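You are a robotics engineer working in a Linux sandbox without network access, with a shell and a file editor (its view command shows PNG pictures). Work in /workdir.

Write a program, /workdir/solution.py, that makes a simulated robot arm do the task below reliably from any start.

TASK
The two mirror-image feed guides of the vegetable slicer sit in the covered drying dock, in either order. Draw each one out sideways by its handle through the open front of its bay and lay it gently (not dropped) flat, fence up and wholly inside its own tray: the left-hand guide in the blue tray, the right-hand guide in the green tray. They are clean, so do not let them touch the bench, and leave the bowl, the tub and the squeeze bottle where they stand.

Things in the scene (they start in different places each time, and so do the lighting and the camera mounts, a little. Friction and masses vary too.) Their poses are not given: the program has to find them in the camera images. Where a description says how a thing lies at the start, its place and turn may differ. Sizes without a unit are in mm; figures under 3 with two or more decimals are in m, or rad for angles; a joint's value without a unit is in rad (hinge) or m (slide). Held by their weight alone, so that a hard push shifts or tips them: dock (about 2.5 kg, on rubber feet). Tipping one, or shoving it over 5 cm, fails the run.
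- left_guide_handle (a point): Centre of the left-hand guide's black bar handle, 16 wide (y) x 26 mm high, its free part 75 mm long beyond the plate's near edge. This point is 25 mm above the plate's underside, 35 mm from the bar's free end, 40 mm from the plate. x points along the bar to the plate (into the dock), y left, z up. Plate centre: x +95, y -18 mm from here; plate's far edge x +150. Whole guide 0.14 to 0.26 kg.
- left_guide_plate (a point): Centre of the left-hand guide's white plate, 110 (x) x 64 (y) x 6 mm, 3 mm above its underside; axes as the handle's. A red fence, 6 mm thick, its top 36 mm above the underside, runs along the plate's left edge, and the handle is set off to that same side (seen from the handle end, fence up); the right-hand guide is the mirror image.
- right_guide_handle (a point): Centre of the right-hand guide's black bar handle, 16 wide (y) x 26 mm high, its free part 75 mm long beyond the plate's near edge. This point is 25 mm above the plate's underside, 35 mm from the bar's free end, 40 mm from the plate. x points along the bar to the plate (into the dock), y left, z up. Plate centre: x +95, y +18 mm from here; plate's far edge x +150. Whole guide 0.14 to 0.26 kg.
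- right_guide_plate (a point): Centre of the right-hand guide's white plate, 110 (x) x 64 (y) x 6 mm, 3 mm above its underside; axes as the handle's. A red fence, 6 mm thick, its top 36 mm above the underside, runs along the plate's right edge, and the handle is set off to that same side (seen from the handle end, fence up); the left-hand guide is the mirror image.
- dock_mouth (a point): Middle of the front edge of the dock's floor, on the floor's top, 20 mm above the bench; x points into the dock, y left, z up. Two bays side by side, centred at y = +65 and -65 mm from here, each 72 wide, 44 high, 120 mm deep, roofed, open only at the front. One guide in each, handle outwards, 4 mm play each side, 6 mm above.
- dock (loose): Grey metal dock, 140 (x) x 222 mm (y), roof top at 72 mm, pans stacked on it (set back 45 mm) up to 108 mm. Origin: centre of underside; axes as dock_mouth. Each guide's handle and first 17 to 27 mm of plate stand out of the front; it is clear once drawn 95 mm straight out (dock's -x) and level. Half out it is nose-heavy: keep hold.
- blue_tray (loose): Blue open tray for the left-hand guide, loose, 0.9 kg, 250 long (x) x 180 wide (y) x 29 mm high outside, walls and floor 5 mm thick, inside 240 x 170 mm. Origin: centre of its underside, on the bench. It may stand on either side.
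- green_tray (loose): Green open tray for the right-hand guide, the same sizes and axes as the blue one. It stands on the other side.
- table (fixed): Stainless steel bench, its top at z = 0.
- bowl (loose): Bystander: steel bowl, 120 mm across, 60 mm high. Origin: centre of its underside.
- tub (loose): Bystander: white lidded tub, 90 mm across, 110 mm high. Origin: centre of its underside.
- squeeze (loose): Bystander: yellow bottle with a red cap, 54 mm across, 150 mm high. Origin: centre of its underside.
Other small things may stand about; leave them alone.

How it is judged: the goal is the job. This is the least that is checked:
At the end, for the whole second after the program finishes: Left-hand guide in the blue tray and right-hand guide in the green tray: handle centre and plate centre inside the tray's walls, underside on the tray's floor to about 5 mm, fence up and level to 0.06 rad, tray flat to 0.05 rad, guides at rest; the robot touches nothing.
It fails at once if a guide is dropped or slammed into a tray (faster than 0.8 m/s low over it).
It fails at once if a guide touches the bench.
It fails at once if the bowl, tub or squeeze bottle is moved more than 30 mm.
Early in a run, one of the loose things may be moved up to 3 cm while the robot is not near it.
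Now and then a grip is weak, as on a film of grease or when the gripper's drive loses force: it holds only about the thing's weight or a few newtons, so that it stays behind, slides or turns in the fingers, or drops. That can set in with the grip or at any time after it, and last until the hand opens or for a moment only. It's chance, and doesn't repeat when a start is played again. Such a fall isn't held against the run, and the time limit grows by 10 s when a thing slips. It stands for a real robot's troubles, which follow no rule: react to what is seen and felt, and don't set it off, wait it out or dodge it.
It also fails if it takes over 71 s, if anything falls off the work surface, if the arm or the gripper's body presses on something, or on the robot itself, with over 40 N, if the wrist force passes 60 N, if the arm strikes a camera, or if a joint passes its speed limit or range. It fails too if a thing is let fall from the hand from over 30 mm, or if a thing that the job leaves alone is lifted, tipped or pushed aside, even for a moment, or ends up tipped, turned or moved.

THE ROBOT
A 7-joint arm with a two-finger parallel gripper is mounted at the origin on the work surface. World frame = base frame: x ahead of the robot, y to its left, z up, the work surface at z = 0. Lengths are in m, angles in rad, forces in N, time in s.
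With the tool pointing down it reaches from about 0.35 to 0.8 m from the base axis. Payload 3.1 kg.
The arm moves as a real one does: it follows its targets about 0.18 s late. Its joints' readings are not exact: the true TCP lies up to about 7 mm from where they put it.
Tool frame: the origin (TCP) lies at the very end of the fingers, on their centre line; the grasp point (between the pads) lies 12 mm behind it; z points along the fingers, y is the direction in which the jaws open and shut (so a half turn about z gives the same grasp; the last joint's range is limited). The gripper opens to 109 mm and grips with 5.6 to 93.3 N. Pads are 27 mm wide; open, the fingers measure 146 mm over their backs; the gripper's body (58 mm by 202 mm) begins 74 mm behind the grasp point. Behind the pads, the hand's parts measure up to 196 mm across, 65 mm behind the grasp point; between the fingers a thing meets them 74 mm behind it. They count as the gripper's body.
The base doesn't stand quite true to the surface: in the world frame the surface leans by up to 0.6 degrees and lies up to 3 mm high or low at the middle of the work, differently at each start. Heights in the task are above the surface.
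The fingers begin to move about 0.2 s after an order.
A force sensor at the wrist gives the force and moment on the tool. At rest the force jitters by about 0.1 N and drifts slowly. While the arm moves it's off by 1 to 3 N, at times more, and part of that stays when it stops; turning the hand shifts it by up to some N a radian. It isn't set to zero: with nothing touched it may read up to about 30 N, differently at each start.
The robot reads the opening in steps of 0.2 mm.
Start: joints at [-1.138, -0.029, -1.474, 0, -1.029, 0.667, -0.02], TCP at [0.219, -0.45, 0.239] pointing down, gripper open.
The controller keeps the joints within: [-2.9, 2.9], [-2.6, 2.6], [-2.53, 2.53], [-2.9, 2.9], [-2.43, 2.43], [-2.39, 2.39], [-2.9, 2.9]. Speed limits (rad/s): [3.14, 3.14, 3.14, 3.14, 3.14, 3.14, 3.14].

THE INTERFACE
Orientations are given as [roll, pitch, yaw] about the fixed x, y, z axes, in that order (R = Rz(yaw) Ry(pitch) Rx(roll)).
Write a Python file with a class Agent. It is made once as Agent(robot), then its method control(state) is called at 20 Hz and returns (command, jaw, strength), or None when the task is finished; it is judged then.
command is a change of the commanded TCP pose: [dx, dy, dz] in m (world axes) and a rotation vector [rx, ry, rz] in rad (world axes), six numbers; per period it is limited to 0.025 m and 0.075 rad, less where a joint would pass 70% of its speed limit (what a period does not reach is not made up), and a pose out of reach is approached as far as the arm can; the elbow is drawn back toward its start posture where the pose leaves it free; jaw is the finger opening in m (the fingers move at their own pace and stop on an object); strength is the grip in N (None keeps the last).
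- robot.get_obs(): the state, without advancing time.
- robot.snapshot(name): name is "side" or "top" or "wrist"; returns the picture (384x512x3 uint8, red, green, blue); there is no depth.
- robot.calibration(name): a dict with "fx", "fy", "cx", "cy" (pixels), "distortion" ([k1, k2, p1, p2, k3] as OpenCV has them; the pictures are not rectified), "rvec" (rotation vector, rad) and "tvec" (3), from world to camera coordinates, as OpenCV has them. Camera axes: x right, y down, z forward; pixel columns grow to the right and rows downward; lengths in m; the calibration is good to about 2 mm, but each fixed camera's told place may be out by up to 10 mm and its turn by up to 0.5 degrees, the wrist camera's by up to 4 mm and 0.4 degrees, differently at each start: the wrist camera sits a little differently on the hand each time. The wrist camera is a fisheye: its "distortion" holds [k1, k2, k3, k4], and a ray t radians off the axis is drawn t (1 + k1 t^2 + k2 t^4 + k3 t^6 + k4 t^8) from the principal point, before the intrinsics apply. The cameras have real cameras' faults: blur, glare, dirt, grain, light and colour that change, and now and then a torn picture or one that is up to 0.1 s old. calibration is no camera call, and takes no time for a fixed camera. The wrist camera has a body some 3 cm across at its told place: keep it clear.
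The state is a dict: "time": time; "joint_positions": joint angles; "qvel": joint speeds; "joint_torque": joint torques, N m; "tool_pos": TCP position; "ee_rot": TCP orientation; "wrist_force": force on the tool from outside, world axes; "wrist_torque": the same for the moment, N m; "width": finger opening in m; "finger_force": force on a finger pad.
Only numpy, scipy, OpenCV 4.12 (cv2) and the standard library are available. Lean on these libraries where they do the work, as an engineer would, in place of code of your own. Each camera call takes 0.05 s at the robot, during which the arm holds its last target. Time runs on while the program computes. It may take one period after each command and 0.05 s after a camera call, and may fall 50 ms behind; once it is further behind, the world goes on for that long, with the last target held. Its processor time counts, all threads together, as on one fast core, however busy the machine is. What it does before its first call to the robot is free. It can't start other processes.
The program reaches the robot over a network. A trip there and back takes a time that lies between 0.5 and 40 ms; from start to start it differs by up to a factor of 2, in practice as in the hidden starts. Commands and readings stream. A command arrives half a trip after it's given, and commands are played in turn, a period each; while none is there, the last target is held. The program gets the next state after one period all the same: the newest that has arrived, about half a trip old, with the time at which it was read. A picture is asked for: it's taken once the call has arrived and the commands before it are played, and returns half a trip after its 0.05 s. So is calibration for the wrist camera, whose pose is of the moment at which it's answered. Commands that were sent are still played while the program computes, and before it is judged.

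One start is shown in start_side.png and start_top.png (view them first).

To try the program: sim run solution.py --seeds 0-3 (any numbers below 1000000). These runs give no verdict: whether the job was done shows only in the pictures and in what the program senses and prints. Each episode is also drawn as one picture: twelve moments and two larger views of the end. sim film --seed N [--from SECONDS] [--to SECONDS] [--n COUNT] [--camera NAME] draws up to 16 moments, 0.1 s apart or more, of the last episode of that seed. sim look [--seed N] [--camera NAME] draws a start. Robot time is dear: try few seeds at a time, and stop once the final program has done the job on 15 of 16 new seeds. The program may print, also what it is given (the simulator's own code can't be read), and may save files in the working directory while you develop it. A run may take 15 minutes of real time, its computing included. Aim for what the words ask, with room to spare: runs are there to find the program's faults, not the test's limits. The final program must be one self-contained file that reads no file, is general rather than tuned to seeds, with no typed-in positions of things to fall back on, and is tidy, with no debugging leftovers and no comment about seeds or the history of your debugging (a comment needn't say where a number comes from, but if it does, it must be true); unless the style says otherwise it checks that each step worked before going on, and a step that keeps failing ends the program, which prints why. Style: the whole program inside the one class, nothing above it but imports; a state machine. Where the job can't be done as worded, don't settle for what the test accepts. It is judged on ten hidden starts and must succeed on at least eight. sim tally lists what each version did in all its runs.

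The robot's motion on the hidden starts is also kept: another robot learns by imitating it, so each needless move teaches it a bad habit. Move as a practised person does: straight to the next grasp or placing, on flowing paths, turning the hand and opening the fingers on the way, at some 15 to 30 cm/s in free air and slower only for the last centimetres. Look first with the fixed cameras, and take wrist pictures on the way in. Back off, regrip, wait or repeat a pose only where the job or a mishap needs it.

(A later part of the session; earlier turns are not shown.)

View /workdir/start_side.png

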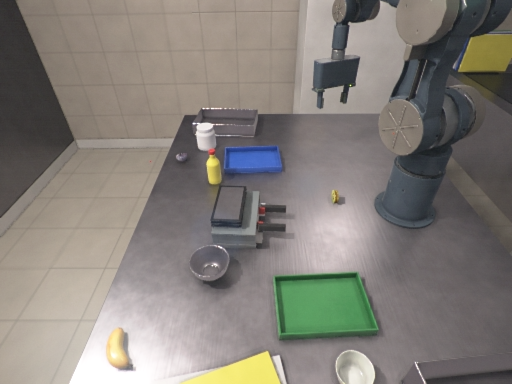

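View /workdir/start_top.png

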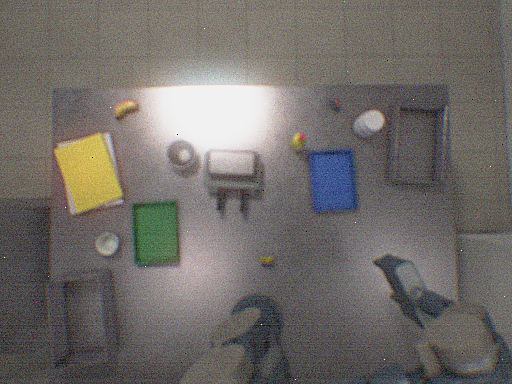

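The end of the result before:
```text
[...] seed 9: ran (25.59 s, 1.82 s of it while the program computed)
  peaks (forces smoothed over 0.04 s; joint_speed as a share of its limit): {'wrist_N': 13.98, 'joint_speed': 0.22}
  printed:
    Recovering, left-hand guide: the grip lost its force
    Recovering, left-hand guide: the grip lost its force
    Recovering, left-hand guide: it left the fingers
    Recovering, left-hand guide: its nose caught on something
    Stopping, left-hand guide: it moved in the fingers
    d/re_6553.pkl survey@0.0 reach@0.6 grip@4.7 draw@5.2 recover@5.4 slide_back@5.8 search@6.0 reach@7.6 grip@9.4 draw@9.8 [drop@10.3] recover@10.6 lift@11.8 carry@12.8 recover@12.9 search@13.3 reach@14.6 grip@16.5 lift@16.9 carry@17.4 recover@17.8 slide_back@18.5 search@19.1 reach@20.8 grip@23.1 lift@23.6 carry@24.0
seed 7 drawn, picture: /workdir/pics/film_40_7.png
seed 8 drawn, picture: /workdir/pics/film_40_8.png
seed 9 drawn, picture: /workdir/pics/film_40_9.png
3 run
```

```bash
cd /workdir; python3 an.py d/re_6553.pkl l 4.9 6.1 | cut -c1-130; python3 an.py d/rd_6553.pkl l 4.9 5.4 | cut -c1-130; python3 an.py d/re_6553.pkl l 10.3 13.0 | cut -c1-130 | awk 'NR%2'; python3 an.py d/re_6553.pkl l 16.8 18.2 | cut -c1-130; python3 an.py d/re_6553.pkl f | tac | awk '!s[$1$4]++' | tac; cp a.png b.png;  python3 an.py d/re_200.pkl f | tac | awk '!s[$1$4]++' | tac | sed -n 10,26p
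```

View /workdir/b.png

View /workdir/a.png

```text
4.96 grip [494.9 152.5  36.5] [0.2 0.5 0.2] F [0. 0. 0.] T [0. 0. 0.] 37.1 0.0
5.01 grip [494.9 152.5  36.4] [0.2 0.5 0.1] F [ 0.1  0.  -0.1] T [ 0.2 -0.3 -0.4] 28.4 0.0
5.06 grip [494.9 152.5  36.3] [0.2 0.4 0. ] F [ 0.1 -0.  -0. ] T [ 0.7  1.3 -0.4] 19.0 0.0
5.11 grip [494.8 152.5  36.3] [0.1 0.4 0.1] F [-0.3  0.2  1.5] T [12.7  6.9  1.4] 15.7 79.9
5.16 draw [494.8 152.5  36.3] [ 1.5  0.7 -0.4] F [-0.4  0.   1.8] T [12.5  4.9  1.8] 15.7 79.9
5.21 draw [494.8 152.5  36.3] [ 4.3  1.1 -1.5] F [-0.4  0.2  2.4] T [14.4  3.3  1.1] 15.7 79.9
5.26 draw [494.8 152.5  36.3] [ 8.   1.7 -2.8] F [-0.3 -0.2  2.2] T [20.   7.2  4.7] 15.7 80.0
5.31 draw [494.6 152.4  35.9] [0. 0. 0.] F [ 0.8 -0.   0.6] T [13.8 -4.4 -0.2] 15.9 17.5
5.36 recover [493.7 152.1  35.4] [-1.  -0.2 -0.5] F [ 2.7  0.8 -0.4] T [  5.7 -31.9  -3.9] 15.9 12.8
5.41 recover [490.7 151.3  35.8] [-3.9 -1.  -0.1] F [-0.5 -0.6  0.1] T [11.7 10.9 -3.2] 15.9 12.4
5.46 recover [490.5 151.4  36.3] [-4.2 -1.   0.4] F [-1.7 -0.5  0.1] T [ 7.  33.9  2.9] 15.9 12.3
5.51 recover [492.3 151.7  36.1] [-2.3 -0.7  0.3] F [0.3 0.2 0.7] T [8.3 2.4 1.6] 15.9 12.3
5.56 recover [492.8 151.9  35.8] [-1.8 -0.5 -0.1] F [-0.4 -0.5  0.6] T [21.3 15.5  4.7] 15.9 12.3
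5.78 slide_back [493.9 152.2  35.1] [-1.7 -0.4 -0.8] F [-0.3 -0.6  0.3] T [18.6 15.   3.3] 15.9 12.3
5.83 slide_back [494.2 152.3  35.2] [-1.4 -0.2 -0.7] F [-0.3 -0.2 -0.4] T [12.2 11.4  3.1] 15.9 12.3
5.88 slide_back [494.4 152.3  35.2] [-1.3 -0.2 -0.6] F [-0.4 -0.1 -0.7] T [ 8.3 10.7  2.3] 15.9 12.3
5.93 slide_back [494.6 152.4  35.3] [-1.  -0.1 -0.6] F [-0.6 -0.2 -0.7] T [ 7.5 11.3  1.8] 15.9 12.3
5.98 search [495.  152.5  35.3] [-0.6 -0.  -0.6] F [-0.2  0.1 -0.8] T [5.4 7.8 1.4] 15.9 12.3
6.03 search [495.3 152.6  35.3] [-0.4  0.1 -0.6] F [-0.1  0.  -0.8] T [6.9 7.9 1.3] 15.9 12.3
6.08 search [495.3 152.6  35.3] [-0.3  0.1 -0.6] F [-0.3 -0.1 -0.6] T [7.9 8.  1. ] 15.9 12.3
4.94 grip [494.9 152.5  36.2] [0.2 0.5 0. ] F [0. 0. 0.] T [0. 0. 0.] 19.0 0.0
4.99 grip [494.8 152.4  36.3] [0.1 0.4 0.1] F [-0.4  0.   1.3] T [12.4  5.3  1.6] 15.7 79.9
5.04 draw [494.8 152.4  36.3] [ 1.5  0.7 -0.5] F [-0.5 -0.1  1.8] T [13.   3.6  2.2] 15.7 79.9
5.09 draw [494.8 152.4  36.2] [ 4.3  1.1 -1.5] F [-0.4  0.   2.4] T [13.4  2.9  0.9] 15.7 79.9
5.14 draw [494.8 152.4  36.2] [ 8.   1.7 -2.8] F [-0.5  0.3  2.7] T [12.1  3.   1.3] 15.7 79.9
5.19 draw [494.6 152.3  35.9] [0. 0. 0.] F [ 0.2 -0.   1.3] T [14.  -4.4  1. ] 15.9 25.3
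5.24 recover [493.6 152.   35.3] [-1.  -0.3 -0.5] F [ 2.3  0.6 -0.5] T [  3.6 -27.1  -1.8] 16.1 6.5
5.29 recover [490.5 151.2  35.6] [-4.2 -1.1 -0.3] F [-0.8 -0.7 -0.8] T [ 6.6 10.2 -3.1] 16.1 5.2
5.34 recover [490.4 151.3  36.1] [-4.2 -1.   0.3] F [-1.5 -0.4  0. ] T [ 2.1 26.8  1.9] 16.1 5.1
5.39 recover [492.3 151.6  36.1] [-2.3 -0.7  0.2] F [0.5 0.1 0.2] T [ 2.7  3.3 -0.6] 16.1 5.1
10.33 draw [469.  149.2  39.3] [23.9  5.  -1. ] F [0. 0. 0.] T [0. 0. 0.] 15.7 79.9
10.43 draw [457.9 147.3  39.2] [23.7  4.9 -1.1] F [-0.8 -0.3  0.2] T [ 2.4  4.9 -0.1] 15.7 79.9
10.53 draw [447.4 145.5  39.5] [ 4.1  0.9 -0.2] F [-0.9  0.1  1.9] T [ 1.  -8.1 -0.2] 18.5 0.0
10.63 recover [437.5 144.   40.1] [-10.   -1.5   0.7] F [-3.  -0.9  1.4] T [ 3.9 14.8 -1.1] 21.6 0.0
10.73 recover [441.9 145.2  40.6] [-5.6 -0.3  1.1] F [-0.  -0.6  2.2] T [  5.4 -12.7   0.5] 22.0 0.0
11.07 recover [446.3 146.1  38.2] [-1.2  0.5 -2.8] F [-1.2  0.3  1.4] T [-5.2  1.9 -0.7] 13.8 80.1
11.18 recover [446.3 146.   38.2] [-1.2  0.4 -9.8] F [-0.9  0.3  1.2] T [-7.4 -0.8 -2.3] 13.6 80.0
11.28 recover [446.2 145.8  39.6] [ -1.2   0.2 -14.2] F [-0.3  0.2 -0.8] T [ 1.7  2.6 -0.4] 13.6 80.2
11.38 recover [445.5 145.5  45.1] [ -2.   -0.  -11.5] F [-1.  -0.7 -3.2] T [ 3.8 57.7 -0.8] 13.8 80.0
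11.47 recover [444.9 145.2  50.7] [-2.6 -0.4 -6.8] F [-2.2 -0.8 -5. ] T [  9.9 116.2  -0.6] 13.8 80.0
11.57 recover [444.8 145.2  54. ] [-2.6 -0.4 -3.5] F [-2.5 -0.9 -6.3] T [ 13.8 136.6   0.2] 13.8 80.1
11.68 recover [445.3 145.3  55.5] [-2.1 -0.2 -2. ] F [-2.7 -0.5 -7.2] T [ 14.7 140.5   0.2] 13.8 80.1
11.78 lift [445.7 145.4  55.9] [-1.8 -0.1 -3. ] F [-2.6 -0.7 -7.3] T [ 15.4 145.    1.4] 13.6 80.1
12.06 lift [446.2 145.6  56.6] [-1.3  0.  -9.9] F [-2.6 -0.8 -7.9] T [ 16.6 151.1   0.8] 13.6 80.1
12.16 lift [446.2 145.6  58.2] [ -1.2   0.1 -19.3] F [-2.1 -0.4 -9.6] T [ 16.8 145.3   1.7] 13.6 80.1
12.26 lift [450.3 146.8  66.2] [  2.8   1.3 -22.3] F [-0.2 -0.9  1. ] T [  1.5 -12.9   1.5] 4.1 0.0
12.36 lift [453.4 147.7  78.5] [  6.    2.2 -21. ] F [0.3 0.6 3. ] T [ -1.4 -19.1  -0.2] 0.4 0.0
12.46 lift [450.1 146.7  87.7] [  2.7   1.2 -22.8] F [-1.3  0.3  2. ] T [ 1.3 -4.3 -0.5] 0.4 0.0
12.56 lift [449.  146.3  97.6] [  1.6   0.8 -23.9] F [-0.6  0.1  1.8] T [ 1.4 -8.1 -0.4] 0.4 0.0
12.66 lift [448.4 146.1 108.1] [  1.    0.6 -24.4] F [-0.2  0.1  1.7] T [ 1.2 -9.2  0.4] 0.4 0.0
12.76 carry [448.  146.  118.8] [  1.1  -1.2 -26. ] F [-0.3 -0.6  1.2] T [ 1.9 -8.8  0.2] 0.4 0.0
12.86 carry [447.6 145.9 129.6] [-0.2 -0.1  5.4] F [-0.4 -0.   2.1] T [  1.  -10.2  -0.3] 0.4 0.0
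12.96 recover [451.2 147.  137.4] [ 3.4  1.1 13.3] F [1.5 0.9 6.3] T [ -3.9 -35.3   0.5] 0.4 0.0
16.84 grip [423.9 157.8  22.9] [0.1 0.6 0. ] F [0. 0. 0.] T [0. 0. 0.] 19.0 0.0
16.89 grip [423.8 157.8  22.8] [ 0.   0.6 -0. ] F [-0.1 -0.3  0.9] T [-1.1  2.3  1.6] 15.7 79.9
16.94 lift [423.8 157.8  22.8] [ 0.   0.5 -1.5] F [-0.2 -0.1  1. ] T [-1.5  6.3  0.5] 15.7 79.9
16.99 lift [423.8 157.8  22.8] [ 0.   0.5 -4.6] F [-0.3 -0.2  1.7] T [1.4 6.2 2.2] 15.7 79.9
17.04 lift [423.8 157.8  22.7] [ 0.   0.5 -9.1] F [-0.3 -0.2  1.7] T [-0.7  7.6  1.5] 15.7 79.9
17.09 lift [423.8 157.8  22.8] [  0.    0.6 -14.6] F [-0.3 -0.2  1.5] T [0.9 7.2 2.3] 15.7 79.9
17.14 lift [423.6 157.7  23. ] [ -0.2   0.5 -19.9] F [ 1.7  0.3 -2.1] T [ -6.1 -13.8  -0. ] 15.7 79.9
17.19 lift [421.5 157.1  24.3] [ -2.2  -0.2 -24. ] F [-0.4  0.5 -3.4] T [-8.5 18.7 -6.8] 15.7 79.9
17.24 lift [419.9 156.6  27.7] [ -3.8  -0.6 -26.1] F [-0.4  0.9 -6.2] T [-13.3  56.  -10. ] 15.7 79.9
17.29 lift [419.2 156.5  32.2] [ -4.5  -0.8 -27.1] F [  0.3   0.7 -10.6] T [-26.9 118.1 -21.3] 15.7 80.0
17.34 lift [418.7 156.4  37.4] [ -5.1  -0.8 -27.4] F [ -1.6   0.7 -11. ] T [-21.2 151.  -19.5] 15.7 80.0
17.39 lift [418.8 156.4  43.2] [ -5.   -0.9 -27.1] F [ -2.8   0.6 -10.3] T [-13.9 166.8 -18.2] 15.7 80.0
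17.44 carry [420.  156.7  49.2] [ -3.3  -1.8 -27.9] F [-2.2  0.3 -9.5] T [ -3.7 161.2  -9.3] 15.7 80.0
17.49 carry [421.2 157.   55.3] [ -0.7  -5.4 -29.2] F [ -1.9  -0.2 -10.1] T [ 10.4 159.7  -1.6] 15.7 80.0
17.54 carry [421.7 157.2  61.1] [  2.3 -12.2 -30.1] F [ -1.4  -0.8 -11.4] T [ 18.  149.1   2.5] 15.7 80.0
17.66 carry [423.3 158.9  75.6] [ 0.9 -2.3 -3.4] F [-0.2 -2.9 -9.8] T [ 66.3 122.7  22.8] 15.7 80.0
17.71 carry [423.6 160.8  80.7] [0.3 1.9 5.1] F [  0.5  -2.8 -10.1] T [ 62.3 115.3  20.8] 15.7 80.0
17.76 recover [422.7 163.2  84. ] [-0.7  4.2  8.4] F [-1.5 -2.1 -8.9] T [ 60.  145.4  24. ] 15.7 80.0
17.81 recover [422.8 164.2  84.8] [-0.5  5.3  9.2] F [-2.1 -1.  -7.2] T [ 64.  145.7  27.5] 15.7 80.0
17.86 recover [423.4 163.2  82.7] [0.1 4.3 7.1] F [-1.9 -1.  -3.8] T [13.9 64.8 -2.2] 15.7 79.9
17.91 recover [425.5 162.9  80.4] [2.1 4.  4.8] F [ 0.5  1.  -2.6] T [-10.6   4.8   0.1] 15.7 79.9
17.96 recover [426.3 161.8  78.7] [3.  2.9 3.1] F [ 1.7 -0.1 -1.8] T [ 4.9 -3.1  0.6] 15.7 79.9
18.01 recover [425.2 160.8  77.3] [1.8 1.9 1.7] F [-0.3 -0.4 -1.8] T [ 4.9  9.1 -0.7] 15.7 79.9
18.06 recover [424.7 160.4  76.5] [1.3 1.5 0.9] F [-0.8  0.8  0.5] T [-12.6  -9.2  -7.7] 15.7 80.0
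18.11 recover [425.  160.3  76.6] [1.6 1.3 1. ] F [-0.5  0.5  0.8] T [-6.5 -8.2 -5.5] 15.7 80.0
18.16 recover [425.  160.2  76.5] [1.7 1.3 0.9] F [-0.5  0.6  1.1] T [ -5.9 -11.7  -5.2] 15.7 80.0
2 0.61 survey fing [ 214.8 -444.6  230.  3139.9  -22.1 2023.7] d [-1.  -2.1 -1.5 -0.  -0.  -0. ] 0.70
3 3.32 reach dockL [552.8  78.5   2.    0.    0.  174.7] d [ -3.8 -11.1   2.    0.    0.   34.7] 0.41
3 3.32 reach dock [552.4  78.6   1.7   0.    0.  171.5] d [-0.4  0.2 -0.2  0.   0.  -3.1] 0.46
3 3.32 reach guide [477.5 149.9  21.7   0.    0.  171.3] d [ 0.4  0.1  0.  -0.   0.  -0.3] 0.50
4 3.93 reach dockL [553.2  77.6   2.3  -0.   -0.  165.3] d [ 0.6 -1.1  2.3 -0.  -0.  -6.3] 0.42
4 3.93 reach dock [552.7  77.6   2.3  -0.   -0.  168.6] d [-0.5  0.1  0.  -0.  -0.   3.3] 0.49
4 3.93 reach guide [478.9 149.5  22.3  -0.   -0.  164.5] d [ 0.9  0.1 -0.  -0.   0.  -3.9] 0.56
5 4.73 grip dock [551.6 105.4  -0.    0.    0.  169.3] d [ 3.6 27.5 -0.   0.   0.   0.7] 0.63
5 4.73 grip tray [394.6 334.5   2.3  -0.   -0.  -59.6] d [-10.4  -5.5   2.3  -0.   -0.  -59.6] 0.51
6 4.73 grip dock [558.6  86.1   0.   -0.    0.  168.1] d [ 7.2  7.4  0.  -0.   0.  -0.5] 0.45
6 4.73 grip tray [396.2 342.3   0.    0.    0.  -69.9] d [ -8.8   2.3   0.    0.    0.  -69.9] 0.43
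7 5.62 recover guide [475.6 148.6  19.9  -1.3   2.5 171. ] d [-0.1 -0.1 -0.2 -0.5  0.8  1.6] 0.44
8 7.64 search dockL [552.5  77.1   2.6  -0.   -0.  165.3] d [-0.3 -0.4  2.6 -0.  -0.  -3.3] 0.54
8 7.64 search dock [552.3  77.2   2.6  -0.   -0.  165.6] d [-0.2  0.1  0.  -0.  -0.   0.3] 0.63
8 7.64 search guide [478.3 149.3  24.6   3.9  43.3 159.4] d [-0.1  0.   0.7 -0.4 18.2 -0.4] 0.67
8 7.64 search tray [383.3 339.5   1.7  -0.   -0.  -71.6] d [-11.6   4.3  -0.6   0.   -0.  -12. ] 0.49
9 7.89 reach guide [478.4 149.3  24.5   3.9  44.5 154.7] d [ 0.1  0.  -0.1  0.2  1.2 -4.7] 0.66
10 8.61 reach guide [478.2 149.7  24.4  -1.4  46.  157.9] d [-0.2  0.4 -0.1 -5.4  1.6  3.1] 0.62
11 9.41 grip tray [394.3 334.5   2.6  -0.   -0.  -60.8] d [11.3 -4.2  2.6 -0.  -0.  10.8] 0.52
12 9.41 grip tray [395.6 342.3  -0.   -0.   -0.  -71.9] d [12.1  3.7 -0.  -0.  -0.  -0.3] 0.43
13 10.84 recover guide [434.2 143.4  29.8  -1.8 538.7 159.6] d [-0.1  0.1 -0.1  0.4 -9.3 -1.3] 0.43
14 11.84 recover guide [430.6 142.8  46.6  -4.3 556.4 157.6] d [-2.9  0.8 -0.7 -0.4  8.1 -0.1] 0.36
15 11.84 recover tray [392.  334.5  -0.    0.   -0.  -60.1] d [-2.3 -0.1 -0.   0.  -0.   0.7] 0.50
16 11.84 recover tray [390.4 342.5   2.6   0.    0.  -69. ] d [-4.4  7.7  2.6  0.   0.  -8.2] 0.55
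17 14.57 search guide [398.  154.1  10.6 -45.1  60.4  21.6] d [ 1.1  0.7 -1.2 15.3  7.7 -3. ] 0.47
17 14.57 search tray [387.  343.8  -3.5  -0.    0.  -68.9] d [-3.4  1.1 -6.1 -0.   0.   0.1] 0.60
18 15.10 reach guide [398.5 154.3  10.2 -43.9  60.9  19.8] d [ 0.5  0.3 -0.4  1.4  0.6 -1.8] 0.46
19 15.77 reach guide [406.3 155.8   9.9 -46.1  59.4  18. ] d [ 7.9  1.3  0.2 -2.1 -1.5 -1.9] 0.40
20 16.52 grip tray [394.9 334.5   2.6  -0.   -0.  -60.7] d [ 8.5 -8.7  2.6 -0.  -0.   8.2] 0.51
21 16.52 grip tray [390.2 342.5  -0.   -0.    0.  -69.8] d [ 3.2 -1.  -0.  -0.   0.  -0.9] 0.50
22 17.61 carry guide [409.3 158.   47.7  -4.  123.3  10.3] d [ 5.   0.9 -2.2 -2.7 60.6 -5.3] 0.50
23 18.23 recover guide [406.6 160.9  63.   -3.9 283.1   6.7] d [ 0.2  0.2 -0.3 -1.1 -0.1 -2.4] 0.48
24 20.82 search guide [439.5 161.8  13.2 -24.6  35.9 -13.8] d [-0.3 -0.  -2.8 -2.8  1.2 -3. ] 0.49
24 20.82 search tray [386.7 343.6  -2.7  -0.   -0.  -70.3] d [-8.7  8.5 -5.3 -0.   0.  -9.6] 0.60
25 21.16 reach guide [439.6 161.8  12.5 -24.8  35.9 -14.6] d [ 0.2  0.  -0.6 -0.2  0.  -0.9] 0.48
26 21.98 reach guide [424.6 162.7  13.  -25.8  36.  -11.6] d [-15.    0.7   0.   -1.    0.1   3. ] 0.50
27 22.34 reach guide [423.7 162.7  12.8 -26.9  36.5  -8.1] d [-0.9 -0.  -0.3 -1.3  0.3  3.5] 0.48
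28 23.14 grip tray [393.3 334.5   2.6   0.   -0.  -59.1] d [ 7.2 -8.6  2.6  0.  -0.  11.2] 0.51
29 23.14 grip tray [390.4 342.6  -0.    0.    0.  -76. ] d [ 3.8 -0.7 -0.   0.   0.  -5.6] 0.50
30 24.18 carry guide [410.5 163.2  41.6  -3.6  72.2  -7.3] d [-9.8  0.2 -4.9 -1.6 29.6  2.1] 0.42
31 24.24 carry guide [410.  164.5  50.7  -3.9 133.7 -13.6] d [-11.2   0.1  -3.9  -2.1  94.   -1.5] 0.45
6 4.51 grip dock [605.3  86.2   0.    0.   -0.  277.9] d [-1.1  1.2  0.   0.  -0.  -6.1] 0.44
6 4.51 grip tray [ 435.4  403.7   -0.    -0.     0.  -101.2] d [19.6  6.7 -0.  -0.   0.  48.8] 0.57
7 5.68 draw guide [477.5 134.4  27.3  -0.8  13.7 287.1] d [-0.7 -0.3  1.8 -0.8 12.9  3.5] 0.52
8 6.44 carry guide [413.9 115.7  43.   -2.5   7.  286.9] d [-0.7 -0.5  1.4 -2.3  8.3  3.6] 0.46
9 7.80 recover guide [ 377.9  284.6   89.3    1.4 -170.7  -85.8] d [-0.4 -0.1  0.4 -0.  -5.2 -0. ] 0.05
10 9.40 search guide [ 349.5  144.7   18.  -208.4   -8.5  520.4] d [-0.  -0.1 -0.3 -1.4  0.2 -0.3] 0.50
10 9.40 search tray [436.1 411.7  -3.9   0.   -0.  -93.4] d [ 0.8  5.4 -6.1 -0.   0.   0.9] 0.72
11 10.48 reach guide [ 347.7  141.8   17.3 -203.2   -5.8  516.8] d [-3.1 -1.4 -1.   5.2  3.4 -3. ] 0.38
12 11.10 reach guide [ 344.   142.1   16.1 -197.7   -8.3  495.6] d [ -3.    2.3  -0.7   5.3   1.7 -21.3] 0.29
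13 11.47 reach guide [ 343.9  142.6   15.9 -198.6   -8.1  495.1] d [ -2.9   2.8  -0.9   4.5   2.  -21.7] 0.28
14 11.83 reach guide [ 343.8  142.6   16.  -198.7   -8.8  493.4] d [ -3.    2.7  -0.8   4.4   1.6 -23.5] 0.27
15 12.20 reach guide [ 343.8  142.6   16.  -198.6   -8.7  493.9] d [ -3.    2.8  -0.8   4.4   1.6 -23. ] 0.27
16 13.72 search guide [346.4 146.9   4.  -21.   37.6 521.1] d [ 0.  -0.1  0.1 -1.9  2.6  0.5] 0.70
16 13.72 search tray [433.6 410.2  -3.3   0.   -0.  -91.8] d [-2.4 -1.7 -1.3 -0.  -0.   1.5] 0.74
17 14.15 reach guide [346.4 146.9   4.  -21.   38.3 521. ] d [ 0.   0.  -0.   0.   0.7 -0.1] 0.70
18 14.81 reach guide [346.6 147.8   5.1 -17.2  37.4 521.4] d [ 0.5  0.7  1.1  3.8 -0.9  0.3] 0.64
19 15.61 grip tray [435.  410.2  -0.    0.   -0.  -88. ] d [ 1.4  0.1 -0.   0.  -0.   3.9] 0.58
```

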